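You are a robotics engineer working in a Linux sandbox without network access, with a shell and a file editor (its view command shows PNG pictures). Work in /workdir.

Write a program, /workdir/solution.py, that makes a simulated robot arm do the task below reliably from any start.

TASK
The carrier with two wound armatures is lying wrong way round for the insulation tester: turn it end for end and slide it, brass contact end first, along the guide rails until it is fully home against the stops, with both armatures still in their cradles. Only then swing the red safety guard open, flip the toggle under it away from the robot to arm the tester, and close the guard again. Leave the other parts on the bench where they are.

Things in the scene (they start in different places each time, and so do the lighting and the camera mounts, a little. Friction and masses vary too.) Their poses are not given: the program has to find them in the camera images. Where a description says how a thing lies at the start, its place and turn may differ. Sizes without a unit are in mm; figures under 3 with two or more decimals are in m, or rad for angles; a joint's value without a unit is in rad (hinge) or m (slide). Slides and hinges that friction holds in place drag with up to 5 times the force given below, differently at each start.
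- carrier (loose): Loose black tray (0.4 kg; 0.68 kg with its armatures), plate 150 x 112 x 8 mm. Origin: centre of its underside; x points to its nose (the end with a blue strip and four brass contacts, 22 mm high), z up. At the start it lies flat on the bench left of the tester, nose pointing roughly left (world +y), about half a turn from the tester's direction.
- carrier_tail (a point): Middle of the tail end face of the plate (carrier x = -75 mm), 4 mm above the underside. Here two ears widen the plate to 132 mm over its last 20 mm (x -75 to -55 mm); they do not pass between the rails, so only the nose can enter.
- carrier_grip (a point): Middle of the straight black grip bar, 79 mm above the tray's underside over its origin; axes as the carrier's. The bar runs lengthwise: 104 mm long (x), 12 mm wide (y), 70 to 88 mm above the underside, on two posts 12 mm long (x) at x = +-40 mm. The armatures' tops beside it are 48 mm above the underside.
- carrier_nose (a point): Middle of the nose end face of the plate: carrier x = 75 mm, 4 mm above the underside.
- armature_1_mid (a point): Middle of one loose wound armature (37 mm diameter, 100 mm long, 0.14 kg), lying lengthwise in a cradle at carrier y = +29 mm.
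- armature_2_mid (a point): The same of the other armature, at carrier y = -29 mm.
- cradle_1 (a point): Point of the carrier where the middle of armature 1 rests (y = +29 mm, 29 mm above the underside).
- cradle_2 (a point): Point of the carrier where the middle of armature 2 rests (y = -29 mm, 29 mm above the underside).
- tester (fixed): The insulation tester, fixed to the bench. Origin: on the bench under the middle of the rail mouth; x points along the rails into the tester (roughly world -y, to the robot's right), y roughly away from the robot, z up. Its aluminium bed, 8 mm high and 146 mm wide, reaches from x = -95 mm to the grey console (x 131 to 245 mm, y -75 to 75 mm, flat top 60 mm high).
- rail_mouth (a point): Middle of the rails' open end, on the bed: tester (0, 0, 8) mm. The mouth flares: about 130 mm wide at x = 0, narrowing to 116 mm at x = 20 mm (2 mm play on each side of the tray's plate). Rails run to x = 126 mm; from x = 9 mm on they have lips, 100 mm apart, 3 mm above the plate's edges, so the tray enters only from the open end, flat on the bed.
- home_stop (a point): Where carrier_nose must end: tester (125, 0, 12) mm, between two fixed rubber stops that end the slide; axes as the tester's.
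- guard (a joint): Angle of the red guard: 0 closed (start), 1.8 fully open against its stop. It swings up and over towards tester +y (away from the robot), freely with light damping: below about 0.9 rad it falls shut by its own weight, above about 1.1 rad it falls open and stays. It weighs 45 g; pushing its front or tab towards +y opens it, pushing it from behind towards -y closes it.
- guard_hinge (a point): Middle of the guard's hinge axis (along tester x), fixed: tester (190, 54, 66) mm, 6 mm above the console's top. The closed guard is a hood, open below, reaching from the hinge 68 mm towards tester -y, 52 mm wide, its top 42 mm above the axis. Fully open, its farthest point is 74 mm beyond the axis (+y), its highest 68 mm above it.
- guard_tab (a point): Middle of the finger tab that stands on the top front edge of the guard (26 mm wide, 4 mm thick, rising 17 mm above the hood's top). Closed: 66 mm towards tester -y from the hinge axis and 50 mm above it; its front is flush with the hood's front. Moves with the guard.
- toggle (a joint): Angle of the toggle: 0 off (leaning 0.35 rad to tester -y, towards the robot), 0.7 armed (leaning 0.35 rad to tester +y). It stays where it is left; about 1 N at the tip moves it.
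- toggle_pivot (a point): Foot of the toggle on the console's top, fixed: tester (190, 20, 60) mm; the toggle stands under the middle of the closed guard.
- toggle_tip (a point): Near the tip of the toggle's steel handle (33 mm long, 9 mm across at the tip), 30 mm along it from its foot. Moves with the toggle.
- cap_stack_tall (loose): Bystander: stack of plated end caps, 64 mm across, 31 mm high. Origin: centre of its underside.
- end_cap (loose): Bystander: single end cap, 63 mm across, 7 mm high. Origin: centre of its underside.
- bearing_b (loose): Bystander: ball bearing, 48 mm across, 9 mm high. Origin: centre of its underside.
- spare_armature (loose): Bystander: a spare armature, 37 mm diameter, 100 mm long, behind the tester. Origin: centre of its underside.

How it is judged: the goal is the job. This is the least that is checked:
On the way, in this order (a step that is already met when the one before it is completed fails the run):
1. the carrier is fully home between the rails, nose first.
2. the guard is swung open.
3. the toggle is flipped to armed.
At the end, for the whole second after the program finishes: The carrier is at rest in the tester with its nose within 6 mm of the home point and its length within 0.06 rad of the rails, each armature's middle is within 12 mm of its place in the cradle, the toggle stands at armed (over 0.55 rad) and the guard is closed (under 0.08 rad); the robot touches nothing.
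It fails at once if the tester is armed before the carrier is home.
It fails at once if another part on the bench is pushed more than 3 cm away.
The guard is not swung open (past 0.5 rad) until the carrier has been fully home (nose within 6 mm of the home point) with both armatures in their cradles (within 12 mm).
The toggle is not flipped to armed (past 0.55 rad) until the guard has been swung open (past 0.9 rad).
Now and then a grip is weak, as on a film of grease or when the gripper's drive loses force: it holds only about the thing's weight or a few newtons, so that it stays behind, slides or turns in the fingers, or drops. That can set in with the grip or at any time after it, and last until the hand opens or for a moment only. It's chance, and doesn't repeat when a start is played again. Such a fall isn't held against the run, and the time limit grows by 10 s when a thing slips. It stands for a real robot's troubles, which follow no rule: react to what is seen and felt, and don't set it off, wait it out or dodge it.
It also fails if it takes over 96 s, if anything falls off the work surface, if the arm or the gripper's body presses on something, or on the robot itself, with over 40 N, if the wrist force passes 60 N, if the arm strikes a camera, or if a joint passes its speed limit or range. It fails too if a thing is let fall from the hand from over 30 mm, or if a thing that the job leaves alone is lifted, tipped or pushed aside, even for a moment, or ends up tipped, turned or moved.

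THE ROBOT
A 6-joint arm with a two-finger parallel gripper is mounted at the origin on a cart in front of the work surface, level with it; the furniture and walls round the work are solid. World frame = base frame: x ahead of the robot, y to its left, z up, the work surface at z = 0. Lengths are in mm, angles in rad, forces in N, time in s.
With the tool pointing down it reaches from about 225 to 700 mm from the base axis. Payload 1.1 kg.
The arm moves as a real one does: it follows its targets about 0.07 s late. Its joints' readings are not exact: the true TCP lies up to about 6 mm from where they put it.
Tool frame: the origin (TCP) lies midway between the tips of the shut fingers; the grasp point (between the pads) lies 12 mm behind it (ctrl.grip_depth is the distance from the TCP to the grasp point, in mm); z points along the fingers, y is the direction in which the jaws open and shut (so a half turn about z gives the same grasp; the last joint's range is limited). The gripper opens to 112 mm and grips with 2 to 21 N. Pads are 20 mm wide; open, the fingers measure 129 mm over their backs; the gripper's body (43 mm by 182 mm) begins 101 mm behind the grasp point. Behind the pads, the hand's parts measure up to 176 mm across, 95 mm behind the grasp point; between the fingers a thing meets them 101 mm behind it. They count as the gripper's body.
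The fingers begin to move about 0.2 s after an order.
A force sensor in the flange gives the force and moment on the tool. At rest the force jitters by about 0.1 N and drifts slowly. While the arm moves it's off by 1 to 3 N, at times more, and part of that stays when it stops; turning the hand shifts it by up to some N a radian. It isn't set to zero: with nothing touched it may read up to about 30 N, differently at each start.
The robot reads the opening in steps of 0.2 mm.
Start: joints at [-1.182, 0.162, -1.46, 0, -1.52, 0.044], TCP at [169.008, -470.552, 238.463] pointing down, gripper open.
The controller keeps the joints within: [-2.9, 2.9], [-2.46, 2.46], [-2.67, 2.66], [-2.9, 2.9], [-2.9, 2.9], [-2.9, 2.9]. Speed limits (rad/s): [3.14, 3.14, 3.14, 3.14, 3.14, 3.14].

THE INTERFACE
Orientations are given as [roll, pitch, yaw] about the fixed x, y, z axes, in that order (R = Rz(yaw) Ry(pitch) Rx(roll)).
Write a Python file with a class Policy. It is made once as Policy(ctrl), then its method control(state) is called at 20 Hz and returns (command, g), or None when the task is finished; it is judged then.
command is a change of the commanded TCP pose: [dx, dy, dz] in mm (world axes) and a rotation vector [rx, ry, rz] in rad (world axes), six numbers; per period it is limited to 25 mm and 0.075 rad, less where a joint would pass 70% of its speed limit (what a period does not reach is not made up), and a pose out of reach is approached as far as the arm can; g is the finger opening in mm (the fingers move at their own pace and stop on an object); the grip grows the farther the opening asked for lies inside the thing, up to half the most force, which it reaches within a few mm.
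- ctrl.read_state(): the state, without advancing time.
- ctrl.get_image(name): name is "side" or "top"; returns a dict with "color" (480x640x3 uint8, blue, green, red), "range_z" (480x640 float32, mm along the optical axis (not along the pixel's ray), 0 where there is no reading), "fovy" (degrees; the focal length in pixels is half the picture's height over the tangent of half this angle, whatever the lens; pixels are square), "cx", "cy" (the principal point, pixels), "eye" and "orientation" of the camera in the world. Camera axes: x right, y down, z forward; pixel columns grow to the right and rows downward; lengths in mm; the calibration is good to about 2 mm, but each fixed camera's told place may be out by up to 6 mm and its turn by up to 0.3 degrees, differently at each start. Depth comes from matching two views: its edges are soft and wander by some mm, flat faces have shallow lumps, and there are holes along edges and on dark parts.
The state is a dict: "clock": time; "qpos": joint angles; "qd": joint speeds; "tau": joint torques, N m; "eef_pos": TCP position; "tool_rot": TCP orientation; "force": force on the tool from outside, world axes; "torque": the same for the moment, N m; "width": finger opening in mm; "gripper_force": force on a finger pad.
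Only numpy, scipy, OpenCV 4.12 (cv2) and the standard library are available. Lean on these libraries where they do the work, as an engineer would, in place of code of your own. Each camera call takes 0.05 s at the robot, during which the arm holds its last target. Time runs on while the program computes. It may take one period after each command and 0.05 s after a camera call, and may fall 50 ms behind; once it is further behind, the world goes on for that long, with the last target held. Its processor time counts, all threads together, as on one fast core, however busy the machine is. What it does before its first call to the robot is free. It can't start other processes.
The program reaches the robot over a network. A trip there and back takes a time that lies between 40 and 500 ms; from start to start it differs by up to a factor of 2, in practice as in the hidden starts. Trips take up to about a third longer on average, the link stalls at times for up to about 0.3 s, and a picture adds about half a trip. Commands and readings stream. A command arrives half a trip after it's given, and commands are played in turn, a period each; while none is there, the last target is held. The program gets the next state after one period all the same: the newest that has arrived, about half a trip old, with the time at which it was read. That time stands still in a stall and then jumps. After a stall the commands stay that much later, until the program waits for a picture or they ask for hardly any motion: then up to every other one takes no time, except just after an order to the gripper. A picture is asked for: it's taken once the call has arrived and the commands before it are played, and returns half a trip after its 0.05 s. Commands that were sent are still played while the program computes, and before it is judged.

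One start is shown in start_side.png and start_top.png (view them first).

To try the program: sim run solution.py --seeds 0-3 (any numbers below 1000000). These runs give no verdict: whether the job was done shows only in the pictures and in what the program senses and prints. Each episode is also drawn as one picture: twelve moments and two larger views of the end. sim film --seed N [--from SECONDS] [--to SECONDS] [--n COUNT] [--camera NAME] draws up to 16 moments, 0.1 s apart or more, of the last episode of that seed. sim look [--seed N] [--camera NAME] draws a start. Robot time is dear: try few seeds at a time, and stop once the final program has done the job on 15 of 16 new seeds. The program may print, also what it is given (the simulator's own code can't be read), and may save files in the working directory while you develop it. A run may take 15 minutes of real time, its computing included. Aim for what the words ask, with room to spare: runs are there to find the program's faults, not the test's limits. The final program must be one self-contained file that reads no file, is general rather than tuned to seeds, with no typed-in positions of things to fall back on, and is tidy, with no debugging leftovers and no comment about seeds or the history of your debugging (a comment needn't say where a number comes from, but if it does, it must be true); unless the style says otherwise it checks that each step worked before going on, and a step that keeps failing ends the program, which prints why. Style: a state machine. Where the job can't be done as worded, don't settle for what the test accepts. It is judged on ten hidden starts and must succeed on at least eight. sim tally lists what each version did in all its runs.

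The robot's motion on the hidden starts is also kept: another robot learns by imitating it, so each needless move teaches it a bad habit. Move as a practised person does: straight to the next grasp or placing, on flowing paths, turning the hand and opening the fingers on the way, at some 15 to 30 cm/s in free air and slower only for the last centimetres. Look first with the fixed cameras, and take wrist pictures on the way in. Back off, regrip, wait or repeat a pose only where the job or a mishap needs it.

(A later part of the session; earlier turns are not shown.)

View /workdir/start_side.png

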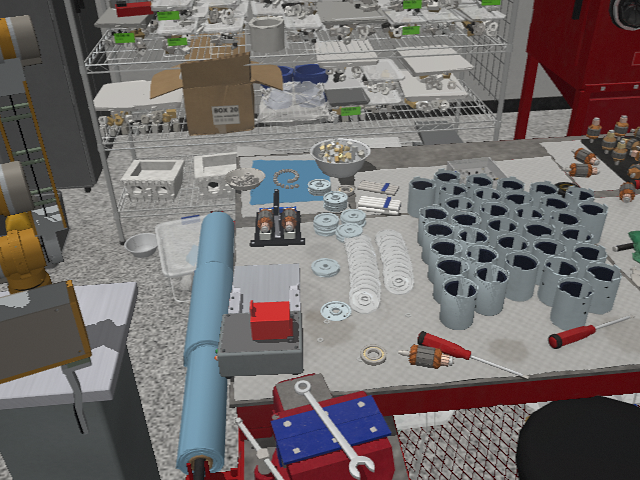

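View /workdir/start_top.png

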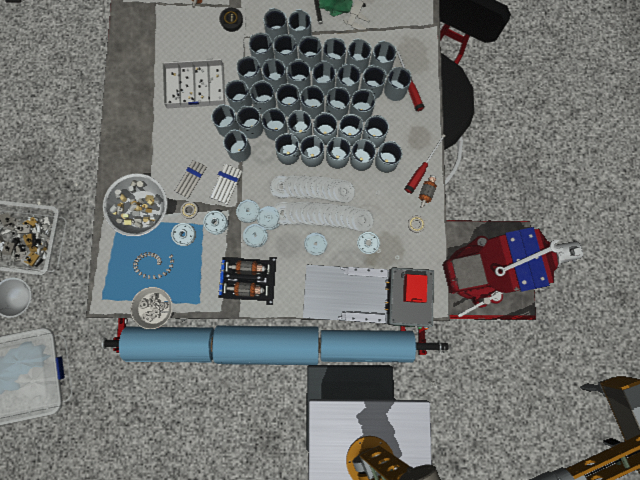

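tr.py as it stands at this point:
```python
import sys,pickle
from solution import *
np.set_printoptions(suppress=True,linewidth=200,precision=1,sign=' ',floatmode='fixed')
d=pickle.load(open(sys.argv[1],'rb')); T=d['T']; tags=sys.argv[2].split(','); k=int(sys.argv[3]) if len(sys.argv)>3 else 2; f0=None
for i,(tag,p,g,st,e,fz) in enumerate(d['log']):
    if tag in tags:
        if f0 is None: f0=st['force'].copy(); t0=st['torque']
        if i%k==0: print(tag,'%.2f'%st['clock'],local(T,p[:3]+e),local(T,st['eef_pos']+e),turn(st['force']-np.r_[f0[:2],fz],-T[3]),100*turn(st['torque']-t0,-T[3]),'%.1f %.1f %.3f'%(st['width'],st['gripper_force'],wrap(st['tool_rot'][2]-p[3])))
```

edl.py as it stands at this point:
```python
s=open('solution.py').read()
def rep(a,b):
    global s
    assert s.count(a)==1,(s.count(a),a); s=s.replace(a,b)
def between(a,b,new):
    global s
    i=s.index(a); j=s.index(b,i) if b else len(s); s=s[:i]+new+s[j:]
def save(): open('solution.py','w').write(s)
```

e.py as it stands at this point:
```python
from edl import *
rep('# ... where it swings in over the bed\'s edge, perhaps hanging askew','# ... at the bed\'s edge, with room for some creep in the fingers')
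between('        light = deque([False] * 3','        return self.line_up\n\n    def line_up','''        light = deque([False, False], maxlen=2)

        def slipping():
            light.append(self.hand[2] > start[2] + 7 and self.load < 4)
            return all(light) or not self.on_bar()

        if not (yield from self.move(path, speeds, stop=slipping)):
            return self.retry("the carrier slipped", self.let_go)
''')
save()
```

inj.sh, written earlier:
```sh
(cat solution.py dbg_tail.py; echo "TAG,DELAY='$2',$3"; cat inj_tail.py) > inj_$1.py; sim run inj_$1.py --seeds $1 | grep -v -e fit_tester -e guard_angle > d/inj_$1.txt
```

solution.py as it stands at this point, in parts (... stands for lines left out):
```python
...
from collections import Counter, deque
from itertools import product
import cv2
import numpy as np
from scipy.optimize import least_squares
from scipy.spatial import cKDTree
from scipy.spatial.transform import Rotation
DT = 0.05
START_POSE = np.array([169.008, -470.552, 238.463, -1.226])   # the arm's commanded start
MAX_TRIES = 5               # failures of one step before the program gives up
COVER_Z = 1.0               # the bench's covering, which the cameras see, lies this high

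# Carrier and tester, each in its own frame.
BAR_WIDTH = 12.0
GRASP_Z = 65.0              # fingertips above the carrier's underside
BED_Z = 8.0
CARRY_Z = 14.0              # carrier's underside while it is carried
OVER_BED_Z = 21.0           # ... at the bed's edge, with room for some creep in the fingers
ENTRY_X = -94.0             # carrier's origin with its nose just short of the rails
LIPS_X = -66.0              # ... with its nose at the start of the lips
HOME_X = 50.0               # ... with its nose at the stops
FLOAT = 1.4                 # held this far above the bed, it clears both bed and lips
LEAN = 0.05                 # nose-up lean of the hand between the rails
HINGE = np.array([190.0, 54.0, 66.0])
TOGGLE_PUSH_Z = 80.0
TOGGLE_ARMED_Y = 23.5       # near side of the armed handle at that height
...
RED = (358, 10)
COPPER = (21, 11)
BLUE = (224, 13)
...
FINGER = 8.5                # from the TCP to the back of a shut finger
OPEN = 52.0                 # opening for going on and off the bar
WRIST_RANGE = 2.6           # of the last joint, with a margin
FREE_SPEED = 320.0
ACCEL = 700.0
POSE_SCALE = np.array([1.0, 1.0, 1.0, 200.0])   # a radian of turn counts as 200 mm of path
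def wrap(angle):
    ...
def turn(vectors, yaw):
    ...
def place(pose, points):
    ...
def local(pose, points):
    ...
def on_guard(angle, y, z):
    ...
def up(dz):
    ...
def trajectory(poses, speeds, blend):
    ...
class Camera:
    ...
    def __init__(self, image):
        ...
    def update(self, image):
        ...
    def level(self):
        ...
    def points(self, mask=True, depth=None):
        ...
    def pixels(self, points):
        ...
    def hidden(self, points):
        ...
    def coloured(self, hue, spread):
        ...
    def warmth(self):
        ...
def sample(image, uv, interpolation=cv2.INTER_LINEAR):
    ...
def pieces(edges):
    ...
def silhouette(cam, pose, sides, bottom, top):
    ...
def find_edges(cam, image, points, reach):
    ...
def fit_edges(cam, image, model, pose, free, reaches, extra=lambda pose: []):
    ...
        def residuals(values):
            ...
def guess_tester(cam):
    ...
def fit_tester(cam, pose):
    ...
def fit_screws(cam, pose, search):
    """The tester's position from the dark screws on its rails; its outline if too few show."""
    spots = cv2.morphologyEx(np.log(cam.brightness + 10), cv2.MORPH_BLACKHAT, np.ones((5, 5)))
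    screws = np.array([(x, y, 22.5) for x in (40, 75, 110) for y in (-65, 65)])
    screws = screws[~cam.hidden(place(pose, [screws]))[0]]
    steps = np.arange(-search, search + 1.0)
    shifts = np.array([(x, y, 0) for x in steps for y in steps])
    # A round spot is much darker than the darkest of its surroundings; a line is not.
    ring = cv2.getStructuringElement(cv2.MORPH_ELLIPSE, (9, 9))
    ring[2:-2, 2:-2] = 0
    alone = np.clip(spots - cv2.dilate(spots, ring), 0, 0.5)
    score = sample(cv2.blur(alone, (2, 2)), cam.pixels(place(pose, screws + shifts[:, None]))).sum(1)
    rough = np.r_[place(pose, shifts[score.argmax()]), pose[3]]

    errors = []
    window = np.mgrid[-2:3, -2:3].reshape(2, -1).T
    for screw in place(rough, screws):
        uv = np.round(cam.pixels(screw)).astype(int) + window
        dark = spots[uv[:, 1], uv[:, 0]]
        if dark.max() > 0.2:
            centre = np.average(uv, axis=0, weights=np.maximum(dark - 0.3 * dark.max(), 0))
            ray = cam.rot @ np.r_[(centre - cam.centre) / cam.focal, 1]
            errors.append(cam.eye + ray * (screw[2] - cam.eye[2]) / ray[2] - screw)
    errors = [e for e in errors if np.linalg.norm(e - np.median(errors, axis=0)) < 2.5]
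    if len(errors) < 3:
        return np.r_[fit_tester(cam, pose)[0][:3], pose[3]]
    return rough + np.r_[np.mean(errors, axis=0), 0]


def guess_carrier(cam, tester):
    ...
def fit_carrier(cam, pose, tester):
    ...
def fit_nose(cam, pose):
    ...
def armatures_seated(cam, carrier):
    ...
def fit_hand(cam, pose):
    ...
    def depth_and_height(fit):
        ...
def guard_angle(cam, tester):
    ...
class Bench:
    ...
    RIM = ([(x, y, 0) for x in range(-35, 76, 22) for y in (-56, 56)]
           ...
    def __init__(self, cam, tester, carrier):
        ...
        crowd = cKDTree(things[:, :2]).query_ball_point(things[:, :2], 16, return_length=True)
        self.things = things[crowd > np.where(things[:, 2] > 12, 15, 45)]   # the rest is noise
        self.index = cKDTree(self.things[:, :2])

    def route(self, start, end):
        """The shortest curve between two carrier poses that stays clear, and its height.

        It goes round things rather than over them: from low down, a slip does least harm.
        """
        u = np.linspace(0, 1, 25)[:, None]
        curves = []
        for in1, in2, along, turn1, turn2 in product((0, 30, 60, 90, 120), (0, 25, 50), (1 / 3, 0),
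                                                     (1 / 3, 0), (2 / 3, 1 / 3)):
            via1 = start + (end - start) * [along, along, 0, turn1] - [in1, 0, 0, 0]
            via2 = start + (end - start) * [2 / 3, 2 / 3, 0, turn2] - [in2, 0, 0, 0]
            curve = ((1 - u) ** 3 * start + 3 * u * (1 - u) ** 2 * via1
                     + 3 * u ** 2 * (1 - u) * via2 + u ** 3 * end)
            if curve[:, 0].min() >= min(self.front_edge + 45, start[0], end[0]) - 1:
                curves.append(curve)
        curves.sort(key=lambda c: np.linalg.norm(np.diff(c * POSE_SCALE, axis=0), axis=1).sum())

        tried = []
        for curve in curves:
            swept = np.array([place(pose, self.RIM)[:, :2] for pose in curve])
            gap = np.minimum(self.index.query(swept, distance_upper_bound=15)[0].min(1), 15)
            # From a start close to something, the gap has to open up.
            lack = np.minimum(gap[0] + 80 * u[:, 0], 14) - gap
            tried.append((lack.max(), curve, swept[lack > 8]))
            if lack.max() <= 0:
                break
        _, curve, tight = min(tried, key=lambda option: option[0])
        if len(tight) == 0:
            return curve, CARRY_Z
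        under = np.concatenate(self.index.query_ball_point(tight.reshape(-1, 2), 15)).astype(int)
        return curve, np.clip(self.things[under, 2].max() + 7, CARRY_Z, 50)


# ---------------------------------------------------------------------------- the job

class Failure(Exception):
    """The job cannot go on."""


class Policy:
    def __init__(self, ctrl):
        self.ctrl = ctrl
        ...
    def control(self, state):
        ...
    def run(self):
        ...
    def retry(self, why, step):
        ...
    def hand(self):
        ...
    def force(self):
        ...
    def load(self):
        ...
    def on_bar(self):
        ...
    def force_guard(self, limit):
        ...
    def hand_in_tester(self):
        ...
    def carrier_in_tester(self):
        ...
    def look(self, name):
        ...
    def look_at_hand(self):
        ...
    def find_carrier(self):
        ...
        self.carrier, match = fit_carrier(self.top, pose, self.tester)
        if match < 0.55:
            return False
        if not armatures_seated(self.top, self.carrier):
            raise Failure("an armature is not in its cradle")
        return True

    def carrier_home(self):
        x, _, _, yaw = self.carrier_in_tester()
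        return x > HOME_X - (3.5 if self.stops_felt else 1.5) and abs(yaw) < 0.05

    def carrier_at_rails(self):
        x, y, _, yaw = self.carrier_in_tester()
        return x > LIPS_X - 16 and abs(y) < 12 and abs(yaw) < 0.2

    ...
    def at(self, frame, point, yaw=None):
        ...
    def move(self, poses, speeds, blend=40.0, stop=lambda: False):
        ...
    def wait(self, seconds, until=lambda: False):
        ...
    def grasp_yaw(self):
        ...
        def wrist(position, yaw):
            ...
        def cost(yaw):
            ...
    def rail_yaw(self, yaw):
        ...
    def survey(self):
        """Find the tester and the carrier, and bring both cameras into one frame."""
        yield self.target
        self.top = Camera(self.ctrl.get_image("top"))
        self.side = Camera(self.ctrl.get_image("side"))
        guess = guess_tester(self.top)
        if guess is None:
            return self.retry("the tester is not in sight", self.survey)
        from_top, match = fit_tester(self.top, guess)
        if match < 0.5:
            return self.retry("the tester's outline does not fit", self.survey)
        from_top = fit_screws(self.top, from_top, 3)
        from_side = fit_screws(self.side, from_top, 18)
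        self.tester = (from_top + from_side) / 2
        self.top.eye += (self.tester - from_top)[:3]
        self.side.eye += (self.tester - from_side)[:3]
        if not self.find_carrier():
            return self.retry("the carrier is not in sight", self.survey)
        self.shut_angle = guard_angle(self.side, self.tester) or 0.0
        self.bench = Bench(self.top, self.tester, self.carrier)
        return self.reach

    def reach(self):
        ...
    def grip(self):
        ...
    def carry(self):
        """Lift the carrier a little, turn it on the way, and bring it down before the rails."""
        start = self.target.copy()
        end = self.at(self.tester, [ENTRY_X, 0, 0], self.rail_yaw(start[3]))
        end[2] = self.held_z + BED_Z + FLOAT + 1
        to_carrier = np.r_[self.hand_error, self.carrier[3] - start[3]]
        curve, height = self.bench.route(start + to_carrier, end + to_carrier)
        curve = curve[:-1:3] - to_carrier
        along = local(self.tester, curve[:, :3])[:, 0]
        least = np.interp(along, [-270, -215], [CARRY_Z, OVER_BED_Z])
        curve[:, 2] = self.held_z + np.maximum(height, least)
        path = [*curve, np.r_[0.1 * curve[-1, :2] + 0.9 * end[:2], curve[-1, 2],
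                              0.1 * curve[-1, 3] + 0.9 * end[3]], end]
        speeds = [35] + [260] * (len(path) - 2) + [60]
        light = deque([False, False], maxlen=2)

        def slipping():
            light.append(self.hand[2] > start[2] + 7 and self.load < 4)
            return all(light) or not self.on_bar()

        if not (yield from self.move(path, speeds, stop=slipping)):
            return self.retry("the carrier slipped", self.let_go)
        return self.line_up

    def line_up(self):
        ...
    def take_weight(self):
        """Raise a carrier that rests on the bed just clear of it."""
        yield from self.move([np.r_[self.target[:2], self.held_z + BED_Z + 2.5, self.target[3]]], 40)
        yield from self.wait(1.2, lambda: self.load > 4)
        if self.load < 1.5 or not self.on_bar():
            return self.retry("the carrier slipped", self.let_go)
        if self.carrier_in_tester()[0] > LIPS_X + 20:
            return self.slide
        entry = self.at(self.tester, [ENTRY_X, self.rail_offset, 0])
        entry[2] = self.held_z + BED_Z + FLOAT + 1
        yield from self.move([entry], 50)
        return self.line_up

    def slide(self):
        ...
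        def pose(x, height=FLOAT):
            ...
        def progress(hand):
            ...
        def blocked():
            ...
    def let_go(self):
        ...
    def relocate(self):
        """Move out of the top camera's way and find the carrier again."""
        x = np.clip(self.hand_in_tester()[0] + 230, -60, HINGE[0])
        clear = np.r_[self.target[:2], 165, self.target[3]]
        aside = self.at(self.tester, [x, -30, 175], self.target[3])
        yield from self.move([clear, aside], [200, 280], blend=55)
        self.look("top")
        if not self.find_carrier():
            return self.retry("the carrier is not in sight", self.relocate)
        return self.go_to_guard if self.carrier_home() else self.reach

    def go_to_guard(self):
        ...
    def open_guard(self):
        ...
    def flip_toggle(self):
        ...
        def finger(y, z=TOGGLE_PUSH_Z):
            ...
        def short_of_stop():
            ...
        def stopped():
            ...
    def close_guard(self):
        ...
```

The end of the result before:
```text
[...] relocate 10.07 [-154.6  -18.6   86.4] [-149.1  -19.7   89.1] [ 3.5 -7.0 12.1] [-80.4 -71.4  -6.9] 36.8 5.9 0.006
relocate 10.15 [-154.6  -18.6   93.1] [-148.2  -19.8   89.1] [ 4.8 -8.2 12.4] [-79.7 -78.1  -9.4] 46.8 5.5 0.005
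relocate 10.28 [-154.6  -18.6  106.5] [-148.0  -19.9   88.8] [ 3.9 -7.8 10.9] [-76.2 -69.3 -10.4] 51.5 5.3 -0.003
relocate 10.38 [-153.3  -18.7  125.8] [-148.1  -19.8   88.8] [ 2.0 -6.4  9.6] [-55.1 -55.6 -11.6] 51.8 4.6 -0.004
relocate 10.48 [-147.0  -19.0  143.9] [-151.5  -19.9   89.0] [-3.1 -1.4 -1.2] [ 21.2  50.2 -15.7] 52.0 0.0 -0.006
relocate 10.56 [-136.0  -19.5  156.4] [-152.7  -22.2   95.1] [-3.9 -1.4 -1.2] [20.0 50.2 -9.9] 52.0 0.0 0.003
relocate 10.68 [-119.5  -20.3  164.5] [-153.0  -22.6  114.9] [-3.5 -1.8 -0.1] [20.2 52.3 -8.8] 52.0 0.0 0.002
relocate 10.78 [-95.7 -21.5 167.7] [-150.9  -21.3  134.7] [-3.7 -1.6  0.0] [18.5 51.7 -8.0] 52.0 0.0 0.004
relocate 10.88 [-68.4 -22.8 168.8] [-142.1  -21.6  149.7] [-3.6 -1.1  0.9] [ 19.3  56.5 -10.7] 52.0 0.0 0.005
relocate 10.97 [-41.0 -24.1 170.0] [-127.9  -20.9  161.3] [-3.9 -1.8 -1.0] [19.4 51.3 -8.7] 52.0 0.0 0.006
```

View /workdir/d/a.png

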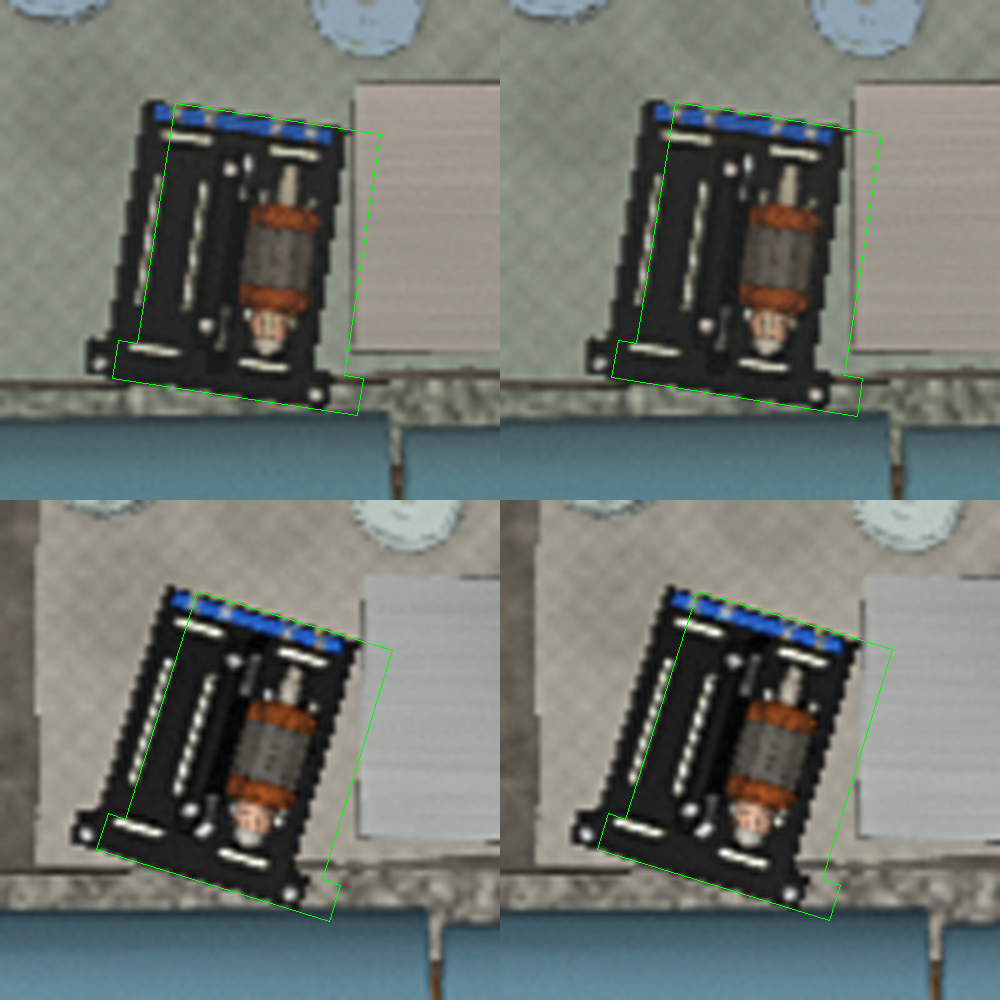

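```bash
cd /workdir && cat > crop.py <<'E'
import sys,cv2,numpy as np
out=[]
for f in sys.argv[1:]:
    im=cv2.imread(f); h,w=im.shape[0]//2,im.shape[1]//2
    for r in range(2):
        for c in range(2):
            t=im[r*h:(r+1)*h,c*w:(c+1)*w]
            x=cv2.resize(t[150:280,180:330],None,fx=2.2,fy=2.2,interpolation=cv2.INTER_CUBIC); x[:18,:70]=t[:18,:70]; out.append(x)
cv2.imwrite('d/a.png',np.vstack([np.hstack(out[i:i+4]) for i in range(0,len(out),4)]))
E
f(){ sim film --seed $1 --from $2 --to $3 --n 4 --camera side | cut -d' ' -f2; }; python3 crop.py $(f 18 8.9 9.5) $(f 18 9.7 10.6) $(f 17 8.3 8.9) $(f 17 9.1 10.0); python3 tr.py d/r_16249.pkl carry,let_go,relocate 2 | sed -n 18,40p
```

View /workdir/d/a.png

```text
carry 7.98 [-169.9  -21.4   85.8] [-191.1  -19.9   85.9] [-1.8 -0.3 -7.5] [ 28.0  22.8  47.5] 11.9 10.5 0.444
carry 8.08 [-164.1  -21.9   85.8] [-185.3  -20.9   85.9] [-2.4  0.1 -7.5] [ 29.1  21.8  50.8] 11.9 10.5 0.444
carry 8.18 [-158.4  -22.0   85.8] [-180.0  -21.7   86.0] [-1.4  0.6 -7.5] [ 30.8  23.1  52.7] 11.9 10.5 0.454
carry 8.28 [-152.6  -21.9   85.8] [-173.7  -22.4   86.0] [-2.1  0.1 -7.0] [ 34.7  23.9  50.0] 11.9 10.5 0.444
carry 8.38 [-146.8  -21.6   85.8] [-167.9  -23.0   86.0] [-1.8  0.3 -8.3] [ 36.0  21.0  48.1] 11.9 10.5 0.444
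carry 8.47 [-141.0  -21.1   85.8] [-163.1  -23.3   86.1] [-3.3 -1.1 -7.9] [ 39.2  19.0  44.6] 11.9 10.5 0.464
carry 8.59 [-135.2  -20.1   85.8] [-160.2  -18.4   90.9] [-2.2  0.5  0.6] [ 44.0  35.9  40.6] 12.7 0.6 0.438
let_go 8.68 [-132.4  -19.5   85.8] [-155.3  -17.9   92.5] [-3.6 -0.4  0.8] [ 45.2  24.2  38.4] 12.6 0.4 0.399
let_go 8.80 [-132.4  -19.5   85.8] [-148.4  -18.2   92.1] [-4.6 -0.6 -0.1] [ 43.8  25.5  31.5] 12.6 0.3 0.269
let_go 8.90 [-132.4  -19.5   85.8] [-142.4  -17.8   92.3] [-4.1 -1.0  1.2] [ 48.3  18.8  24.2] 12.6 0.2 0.144
let_go 9.00 [-132.4  -19.5   85.8] [-136.3  -16.9   92.1] [-2.5  0.5 -0.1] [ 48.1   7.7   8.3] 12.6 0.0 0.021
let_go 9.09 [-132.4  -19.5   85.8] [-132.7  -15.5   91.7] [-2.1  0.7 -0.0] [ 53.4   5.2  17.3] 12.6 0.0 -0.005
let_go 9.20 [-132.4  -19.5   85.8] [-133.9  -17.3   90.4] [-3.8  0.3 -0.2] [ 50.1   5.4  17.0] 12.6 0.0 -0.001
let_go 9.29 [-132.4  -19.5   85.8] [-133.8  -18.2   89.5] [-3.4  0.4 -0.1] [ 48.9   9.4  17.3] 12.6 0.0 -0.000
let_go 9.36 [-132.4  -19.5   85.8] [-133.0  -18.3   88.8] [-3.1  0.4  0.1] [ 50.4   9.5  17.7] 16.3 0.0 -0.001
relocate 9.50 [-132.4  -19.5   86.7] [-131.3  -18.5   87.3] [-3.0 -0.4  0.5] [ 46.9   1.6  15.2] 33.6 0.2 -0.003
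relocate 9.60 [-132.4  -19.5   93.6] [-127.7  -20.0   86.4] [ 3.4 -3.8  4.3] [-17.3 -94.0  18.3] 46.8 2.9 0.004
relocate 9.68 [-132.4  -19.5  107.5] [-128.2  -19.5   86.2] [ 0.2 -1.9  2.6] [ 10.1 -50.5  19.8] 51.0 1.9 0.003
relocate 9.78 [-130.5  -19.6  127.3] [-128.1  -19.7   86.1] [ 2.0 -1.9  3.0] [  2.4 -74.1  19.6] 51.8 2.5 0.002
relocate 9.86 [-123.5  -19.9  144.9] [-128.2  -20.2   86.3] [ 0.4 -0.2 -0.6] [ 47.0 -59.8   2.9] 52.0 1.7 -0.008
relocate 9.97 [-111.4  -20.4  157.0] [-130.9  -21.9   95.6] [-2.6  0.6 -0.8] [ 49.9   8.9  17.5] 52.0 0.0 -0.006
relocate 10.10 [-93.4 -21.2 164.6] [-134.8  -19.6  120.2] [-4.4 -0.1 -0.7] [ 48.9  11.6  20.2] 52.0 0.0 0.003
relocate 10.20 [-68.0 -22.4 167.1] [-130.3  -19.5  139.4] [-3.6  0.9  1.0] [ 50.8  13.1  18.9] 52.0 0.0 0.007
```

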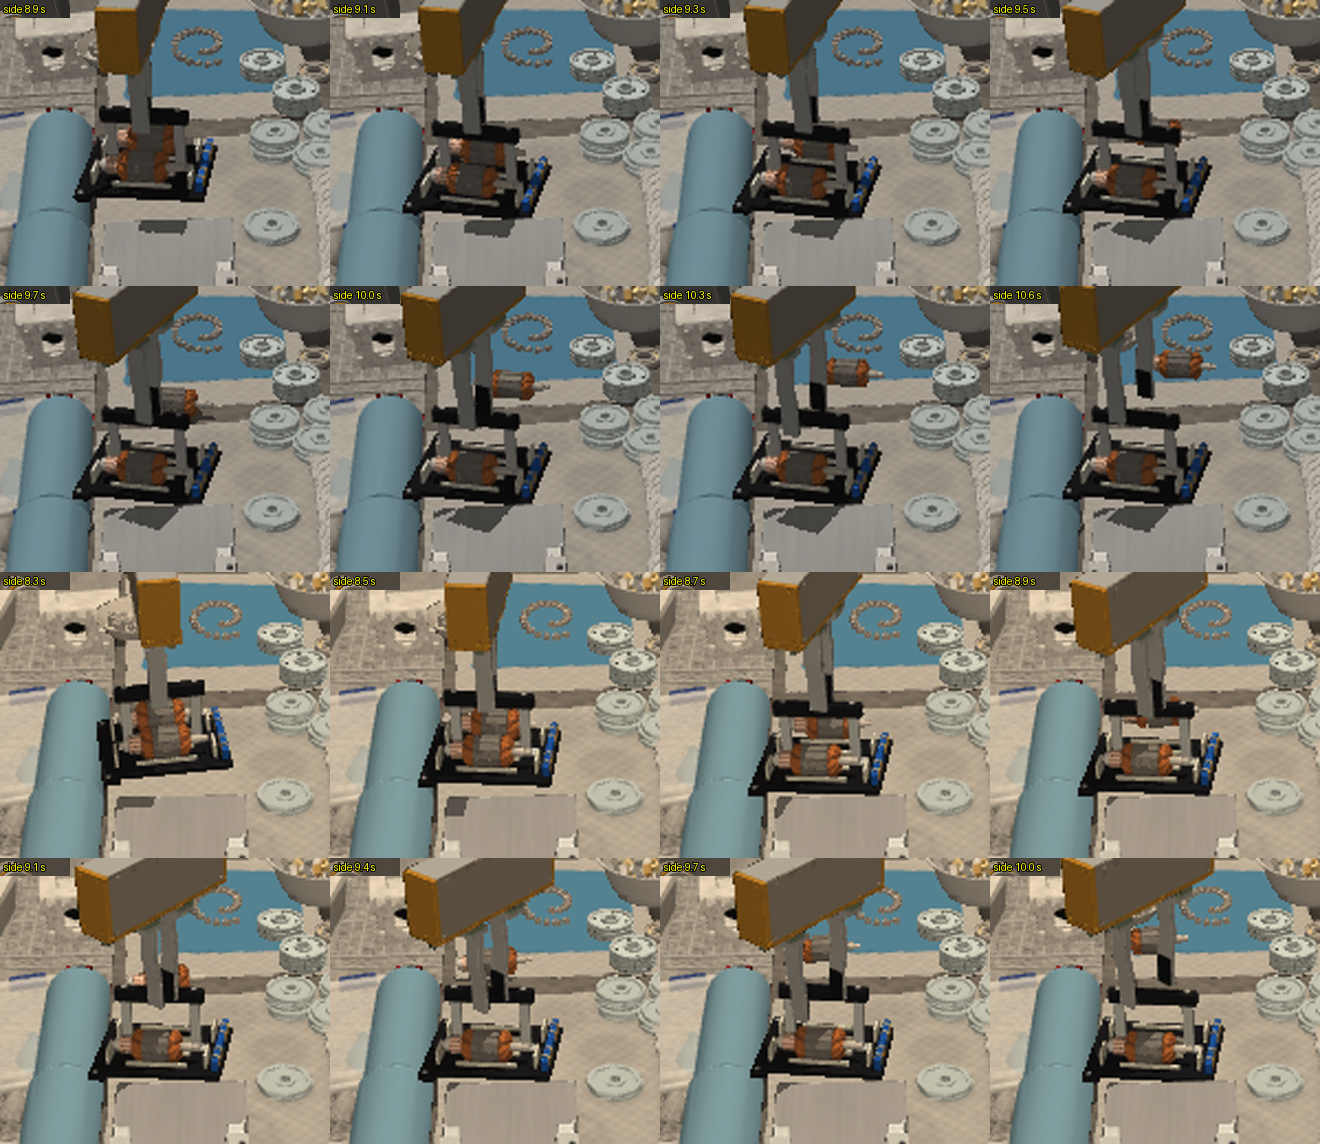

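```bash
cd /workdir && cat > e.py <<'E'
from edl import *
between('OVER_BED_Z = 21.0','ENTRY_X =','')
between('        along = local(self.tester, curve[:, :3])','        path = [*curve','''        curve[:, 2] = self.held_z + height
''')
save()
E
python3 e.py; sh inj.sh 17 carry 1.7 & cd /workdir; sh inj.sh 18 carry 2.0 & cd /workdir; sh inj.sh 19 slide 2.0 & wait; cd /workdir; grep -v fit_ d/inj_1[789].txt -h
```

```text
seed 17: ran (32.24 s, 0.54 s of it while the program computed)
  peaks (forces smoothed over 0.04 s; joint_speed as a share of its limit): {'wrist_N': 12.16, 'joint_speed': 0.38}
  printed:
      0.0 survey
      0.0 reach [0. 0. 0.] C [-246.57    0.95    0.   -300.33] H [ 532.63 -264.05  235.46] load 5.6
      5.5 grip [-3.89 -5.08 -0.48] C [-246.57    0.95    0.   -300.33] H [-241.2    -3.02   64.25] load 5.4
      6.3 carry [-3.89 -5.08 -0.48] C [-246.57    0.95    0.   -300.33] H [-244.94   -0.78   64.8 ] load -0.6
        route 14.0 [-18.56  18.87  -3.82   0.41]
    8.7 s: the carrier slipped; trying again.
      8.7 let_go [-3.89 -5.08 -0.48] C [-246.57    0.95    0.   -300.33] H [-151.23  -18.58   82.34] load 2.6
      9.5 relocate [-3.89 -5.08 -0.48] C [-246.57    0.95    0.   -300.33] H [-126.81  -20.9    79.03] load -1.5
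     11.4 reach [-3.89 -5.08 -0.48] C [-126.28  -10.03    4.43   76.43] H [103.9  -30.55 175.22] load -0.6
     13.8 grip [-4.09 -3.9  -0.8 ] C [-126.28  -10.03    4.43   76.43] H [-127.16  -10.32   68.98] load 0.1
     14.6 carry [-4.09 -3.9  -0.8 ] C [-126.28  -10.03    4.43   76.43] H [-127.74   -7.48   69.56] load 0.0
        route 14.0 [-22.5    0.    -2.31   0.  ]
     16.3 line_up [-4.09 -3.9  -0.8 ] C [-126.28  -10.03    4.43   76.43] H [-100.97  -16.42   75.99] load 7.7
     17.1 slide [-5.24 -6.16 -0.86] C [-100.67   -1.42   10.03   -0.31] H [-91.17  -1.39  75.31] load 7.3
     20.6 go_to_guard [-5.24 -6.16 -0.86] C [-100.67   -1.42   10.03   -0.31] H [62.7   0.81 76.31] load 4.1
     22.3 open_guard [-5.24 -6.16 -0.86] C [50.21  1.04  8.   -1.25] H [190.88 -33.55  99.24] load -0.7
     24.9 flip_toggle [-6.51 -5.05  0.24] C [50.21  1.04  8.   -1.25] H [187.47  86.41 160.04] load 0.2
     27.0 close_guard [-6.51 -5.05  0.24] C [50.21  1.04  8.   -1.25] H [190.57  13.62  79.62] load -4.9
    Done: carrier home, tester armed, guard shut.
    d/r_16249.pkl
seed 17 drawn, picture: /workdir/pics/film_63_17.png
1 run
seed 18: ran (32.73 s, 0.42 s of it while the program computed)
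  peaks (forces smoothed over 0.04 s; joint_speed as a share of its limit): {'wrist_N': 13.21, 'joint_speed': 0.37}
  printed:
      0.0 survey
      0.0 reach [0. 0. 0.] C [-269.84   20.63    0.    297.26] H [ 553.06 -266.8   235.46] load -0.9
      5.7 grip [ 1.56 -2.8   0.3 ] C [-269.84   20.63    0.    297.26] H [-266.89   21.94   65.04] load -0.8
      6.6 carry [ 1.56 -2.8   0.3 ] C [-269.84   20.63    0.    297.26] H [-268.89   18.47   64.55] load -0.4
        route 14.0 [-31.88   0.    -3.73   0.  ]
    9.2 s: the carrier slipped; trying again.
      9.2 let_go [ 1.56 -2.8   0.3 ] C [-269.84   20.63    0.    297.26] H [-170.07  -19.6    80.68] load 1.0
     10.1 relocate [ 1.56 -2.8   0.3 ] C [-269.84   20.63    0.    297.26] H [-160.44  -17.91   81.66] load 0.9
     12.0 reach [ 1.56 -2.8   0.3 ] C [-170.42  -15.77    0.03  123.98] H [ 70.84 -30.35 175.54] load -0.5
     14.4 grip [ 1.56 -2.8   0.3 ] C [-170.42  -15.77    0.03  123.98] H [-170.41  -15.98   64.8 ] load -0.1
     15.2 carry [ 1.56 -2.8   0.3 ] C [-170.42  -15.77    0.03  123.98] H [-171.36  -14.94   64.8 ] load -0.0
        route 14.0 [-11.04   9.71  -3.8    0.15]
     17.0 line_up [ 1.56 -2.8   0.3 ] C [-170.42  -15.77    0.03  123.98] H [-97.48  -6.04  79.73] load 7.3
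     17.8 slide [ 1.53 -2.43  0.15] C [-97.09   0.18  10.19  -0.2 ] H [-93.72  -0.8   74.86] load 7.0
     21.1 go_to_guard [ 1.53 -2.43  0.15] C [-97.09   0.18  10.19  -0.2 ] H [58.23  0.38 74.68] load 2.7
     22.9 open_guard [ 1.53 -2.43  0.15] C [50.61 -0.82  8.    0.1 ] H [190.76 -33.34  99.13] load -0.8
     25.4 flip_toggle [-0.72 -2.53 -0.13] C [50.61 -0.82  8.    0.1 ] H [189.42  85.29 158.66] load 0.9
     27.6 close_guard [-0.72 -2.53 -0.13] C [50.61 -0.82  8.    0.1 ] H [190.46  13.66  79.62] load -5.5
    Done: carrier home, tester armed, guard shut.
    d/r_6932.pkl
seed 18 drawn, picture: /workdir/pics/film_62_18.png
1 run
seed 19: ran (33.5 s, 0.38 s of it while the program computed)
  peaks (forces smoothed over 0.04 s; joint_speed as a share of its limit): {'wrist_N': 11.21, 'joint_speed': 0.37}
  printed:
      0.0 survey
      0.0 reach [0. 0. 0.] C [-281.07   -8.26    0.   -299.81] H [ 604.42 -220.46  235.46] load -13.9
      5.8 grip [ 1.06 -3.53 -0.14] C [-281.07   -8.26    0.   -299.81] H [-277.57   -7.32   64.62] load -14.3
      6.7 carry [ 1.06 -3.53 -0.14] C [-281.07   -8.26    0.   -299.81] H [-279.33   -9.34   64.75] load -1.0
        route 14.0 [-8.63 23.18 -3.81  0.41]
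      9.8 line_up [ 1.06 -3.53 -0.14] C [-281.07   -8.26    0.   -299.81] H [-105.05   -4.43   77.84] load 6.2
     10.6 slide [-0.19 -3.18  0.49] C [-95.31  -0.61   9.97  -0.09] H [-94.8   -0.81  75.5 ] load 7.2
     14.0 go_to_guard [-0.19 -3.18  0.49] C [-95.31  -0.61   9.97  -0.09] H [53.01  0.85 74.71] load 0.1
    16.6 s: the carrier is not home; trying again.
     16.6 reach [-0.19 -3.18  0.49] C [43.31  0.43  8.   -0.35] H [190.48 -35.25 134.77] load 0.7
     18.6 grip [-0.66 -3.2   0.62] C [43.31  0.43  8.   -0.35] H [43.28 -0.12 73.09] load 0.6
     19.4 take_weight [-0.66 -3.2   0.62] C [43.31  0.43  8.   -0.35] H [43.55 -0.46 72.65] load -0.6
     20.0 slide [-0.66 -3.2   0.62] C [43.31  0.43  8.   -0.35] H [43.68 -0.65 72.91] load 4.0
     21.9 go_to_guard [-0.66 -3.2   0.62] C [43.31  0.43  8.   -0.35] H [57.11  0.54 74.59] load 0.8
     23.7 open_guard [-0.66 -3.2   0.62] C [50.84  0.04  8.   -0.44] H [190.81 -33.15  99.77] load -0.7
     26.2 flip_toggle [-0.73 -2.54  0.25] C [50.84  0.04  8.   -0.44] H [189.33  87.35 158.57] load 0.1
     28.4 close_guard [-0.73 -2.54  0.25] C [50.84  0.04  8.   -0.44] H [190.01  14.85  79.56] load -4.4
    Done: carrier home, tester armed, guard shut.
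    d/r_5312.pkl
seed 19 drawn, picture: /workdir/pics/film_64_19.png
1 run
```

```bash
cd /workdir && cat > e.py <<'E'
from edl import *
import edl
edl.s=edl.s.replace('self.retry("the carrier is not in sight",','self.retry(NO_CARRIER,')
rep('''class Failure(Exception):''','''NO_CARRIER = "no carrier with both armatures is in sight"


class Failure(Exception):''')
rep('''        It goes round things rather than over them: from low down, a slip does least harm.
''','''        It goes round things rather than over them: a higher fall would throw the armatures out.
''')
rep('''    def carrier_home(self):
''','''    def carrier_home(self):
        """Whether it is seen at the stops; the picture must be surer if they were not felt."""
''')
save()
E
python3 e.py; awk 'length>100{print FILENAME":"FNR": "length}' solution.py; python3 -m pyflakes solution.py 2>&1 | head; for w in $(grep -oE '^[A-Z_]+ =' solution.py | tr -d ' =') $(grep -oE 'def [a-z_]+' solution.py | cut -c5-); do c=$(grep -cw $w solution.py); [ $c -lt 2 ] && echo unused $w; done; grep -n -i -e seed -e debug -e print solution.py; sed -n '/def slide/,/def let_go/p' solution.py
```

```text
solution.py:275: 101
solution.py:705: 101
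solution.py:736: 102
496:            print("Done: carrier home, tester armed, guard shut.")
498:            print(f"Stopped: {failure}.")
505:        print(f"{self.state['clock']:.1f} s: {why}; trying again.")
    def slide(self):
        """Slide the carrier home with the hand bearing its weight.

        Pushed this high up, a carrier whose nose drags tips forward and wedges like a drawer;
        leaning it back between the rails keeps the nose off the bed.
        """
        grip = local(self.carrier, self.hand[:3])
        yaw = self.hand[3] - self.carrier_in_tester()[3]
        free, weight = self.force, max(self.load, 6.0)
        sag, trim, sunk_for = 0.0, 0.0, 0.0

        def pose(x, height=FLOAT):
            return np.r_[place(self.tester, [x + grip[0], grip[1] + self.rail_offset, 0])[:2],
                         self.held_z + BED_Z + height, yaw]

        def progress(hand):
            return local(self.tester, hand[:3])[0] - grip[0]

        def blocked():
            # Under the lips it cannot tip, and some drag does no harm.
            limit = np.interp(progress(self.hand), [LIPS_X + 15, LIPS_X + 25, HOME_X - 9, HOME_X - 2],
                              [3.5, 7.0, 7.0, 2.2])
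            return free[0] - self.force[0] > limit

        x0 = progress(self.hand)
        marks = [(LIPS_X - 12, 40), (LIPS_X + 26, 45), (HOME_X - 12, 90), (HOME_X + 2, 30)]
        marks = [(x, speed) for x, speed in marks if x > x0 + 4] or [(x0 + 4, 30)]
        if marks[0][0] > x0 + 20:
            marks.insert(0, (x0 + 10, 40))
        path = trajectory([self.target] + [pose(x) for x, _ in marks], [v for _, v in marks], 8)
        feel_for_stops = [pose(marks[-1][0] + max(d, 0)) for d in np.arange(-3, 10, 0.5)]
        for next_pose in [*path, *feel_for_stops]:
            sunk_for = sunk_for + DT if self.load < 1.5 else 0.0
            if blocked() or sunk_for > 0.25 or not self.on_bar():
                break
            if sag == 0 and self.load < weight - 2 and progress(self.hand) < LIPS_X:
                # It has met the bed, so it hangs lower in the fingers than it was gripped.
                sag = np.clip(self.hand[2] - self.held_z - BED_Z, 0, 4)
            elif abs(weight - self.load) > 2:       # rubbing on the bed or on the lips
                trim = np.clip(trim + 0.1 * np.sign(weight - self.load), -0.8, 0.6)
            self.wanted_lean = LEAN * np.clip((progress(next_pose) - LIPS_X - 8) / 60, 0, 1)
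            yield next_pose + up(sag + trim)

        self.held_z += sag
        x = progress(self.hand)
        self.stops_felt = x > HOME_X - 7 and blocked()
        if x > HOME_X - 7:
            self.opening = OPEN
            yield from self.move([pose(x + 1, 0)], 30)
            yield from self.wait(1.0, lambda: self.state["width"] > BAR_WIDTH + 2)
            self.wanted_lean = 0.0
            return self.go_to_guard
        self.wanted_lean = 0.0
        if not blocked():
            return self.retry("the carrier slipped", self.let_go)
        # Whatever it met has pushed the hand towards the rails' middle.
        aside = local(self.tester, self.hand[:3])[1] - grip[1] - self.rail_offset
        self.rail_offset = np.clip(self.rail_offset + aside, -4, 4)
        # Drawing it back along the bed frees it and sets it level again.
        yield from self.move([pose(x - 12, -0.5)], 150)
        yield from self.wait(0.6)
        self.carrier[:2] = place(self.tester, [progress(self.hand), self.rail_offset, 0])[:2]
        self.carrier[3] = self.tester[3]
        regrip = self.failures["the carrier stuck"] == 2
        return self.retry("the carrier stuck", self.let_go if regrip else self.take_weight)

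    def let_go(self):
```

```bash
cd /workdir && cat > e.py <<'E'
from edl import *
rep('''            limit = np.interp(progress(self.hand), [LIPS_X + 15, LIPS_X + 25, HOME_X - 9, HOME_X - 2],
                              [3.5, 7.0, 7.0, 2.2])
''','''            stages = [LIPS_X + 15, LIPS_X + 25, HOME_X - 9, HOME_X - 2]
            limit = np.interp(progress(self.hand), stages, [3.5, 7.0, 7.0, 2.2])
''')
rep('''        yield from self.move([np.r_[self.target[:2], self.held_z + BED_Z + 2.5, self.target[3]]], 40)
''','''        raised = np.r_[self.target[:2], self.held_z + BED_Z + 2.5, self.target[3]]
        yield from self.move([raised], 40)
''')
rep('''    score = sample(cv2.blur(alone, (2, 2)), cam.pixels(place(pose, screws + shifts[:, None]))).sum(1)
''','''    candidates = cam.pixels(place(pose, screws + shifts[:, None]))
    score = sample(cv2.blur(alone, (2, 2)), candidates).sum(1)
''')
save()
E
python3 e.py; md5sum solution.py; sim run solution.py --seeds 200-203
```

```text
e210d0debc2cefa96b7f5a7ff135732d  solution.py
seed 200: ran (25.97 s, 0.23 s of it while the program computed)
  peaks (forces smoothed over 0.04 s; joint_speed as a share of its limit): {'wrist_N': 14.99, 'joint_speed': 0.39}
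  printed:
    Done: carrier home, tester armed, guard shut.
seed 201: ran (24.31 s, 0.26 s of it while the program computed)
  peaks (forces smoothed over 0.04 s; joint_speed as a share of its limit): {'wrist_N': 9.17, 'joint_speed': 0.37}
  printed:
    Done: carrier home, tester armed, guard shut.
seed 202: ran (25.84 s, 0.23 s of it while the program computed)
  peaks (forces smoothed over 0.04 s; joint_speed as a share of its limit): {'wrist_N': 10.62, 'joint_speed': 0.37}
  printed:
    Done: carrier home, tester armed, guard shut.
seed 203: ran (25.25 s, 0.24 s of it while the program computed)
  peaks (forces smoothed over 0.04 s; joint_speed as a share of its limit): {'wrist_N': 14.04, 'joint_speed': 0.37}
  printed:
    Done: carrier home, tester armed, guard shut.
seed 200 drawn, picture: /workdir/pics/film_68_200.png
seed 201 drawn, picture: /workdir/pics/film_68_201.png
seed 202 drawn, picture: /workdir/pics/film_68_202.png
seed 203 drawn, picture: /workdir/pics/film_68_203.png
4 run
```

View /workdir/pics/film_68_200.png

```bash
cd /workdir && sim run solution.py --seeds 204-207
```

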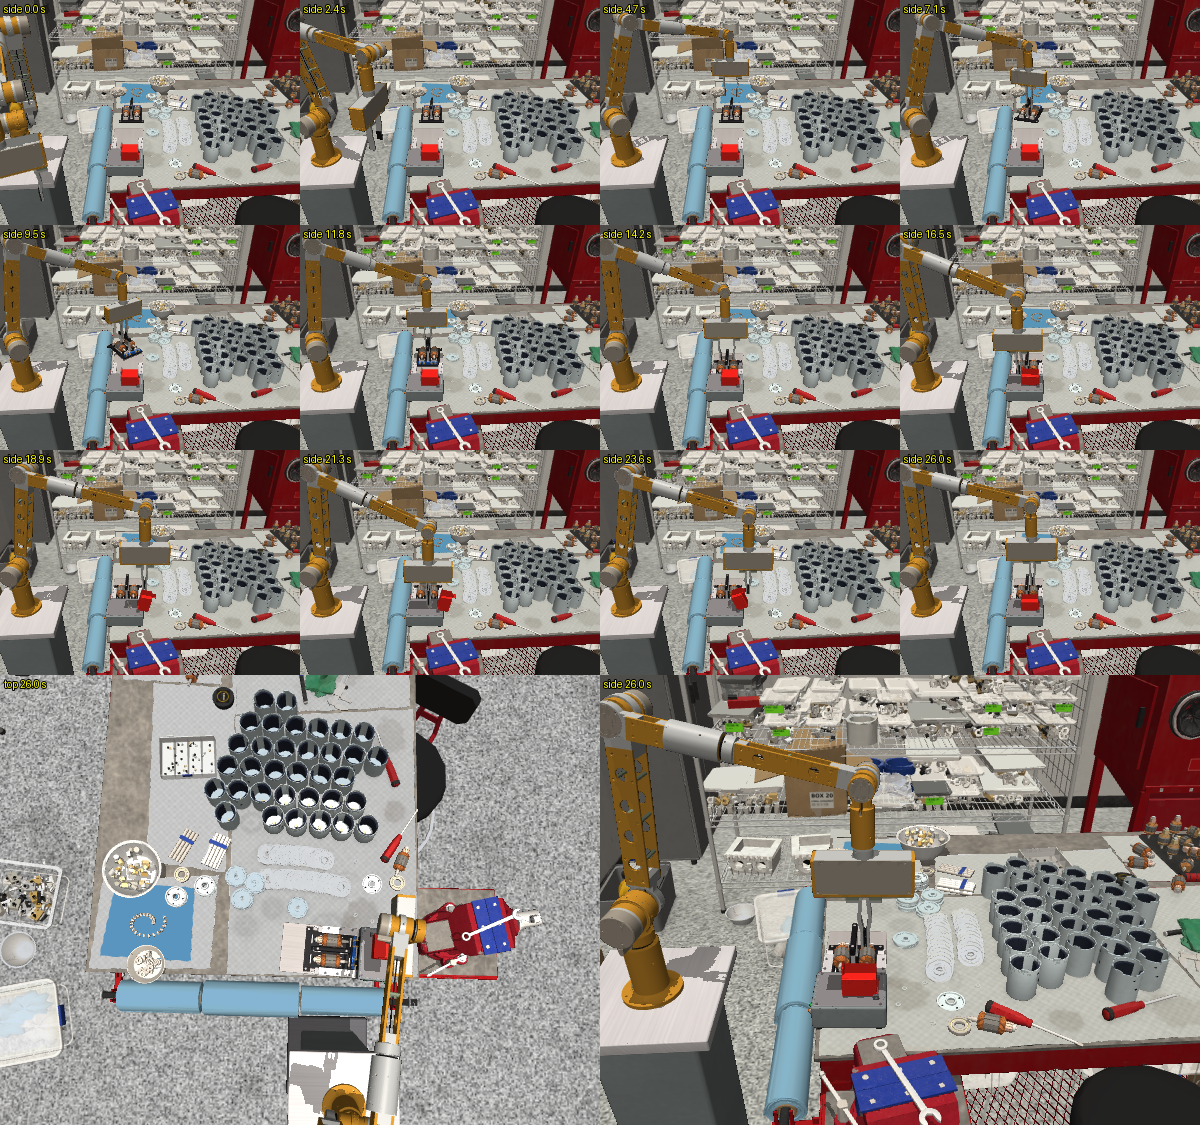

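```text
seed 204: ran (24.2 s, 0.18 s of it while the program computed)
  peaks (forces smoothed over 0.04 s; joint_speed as a share of its limit): {'wrist_N': 12.89, 'joint_speed': 0.39}
  printed:
    Done: carrier home, tester armed, guard shut.
seed 205: ran (24.66 s, 0.23 s of it while the program computed)
  peaks (forces smoothed over 0.04 s; joint_speed as a share of its limit): {'wrist_N': 11.61, 'joint_speed': 0.34}
  printed:
    Done: carrier home, tester armed, guard shut.
seed 206: ran (24.89 s, 0.21 s of it while the program computed)
  peaks (forces smoothed over 0.04 s; joint_speed as a share of its limit): {'wrist_N': 11.25, 'joint_speed': 0.39}
  printed:
    Done: carrier home, tester armed, guard shut.
seed 207: ran (16.57 s, 0.2 s of it while the program computed)
  peaks (forces smoothed over 0.04 s; joint_speed as a share of its limit): {'wrist_N': 6.51, 'joint_speed': 0.35}
  printed:
    Stopped: an armature is not in its cradle.
seed 204 drawn, picture: /workdir/pics/film_72_204.png
seed 205 drawn, picture: /workdir/pics/film_72_205.png
seed 206 drawn, picture: /workdir/pics/film_72_206.png
seed 207 drawn, picture: /workdir/pics/film_72_207.png
4 run
```

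View /workdir/pics/film_72_207.png

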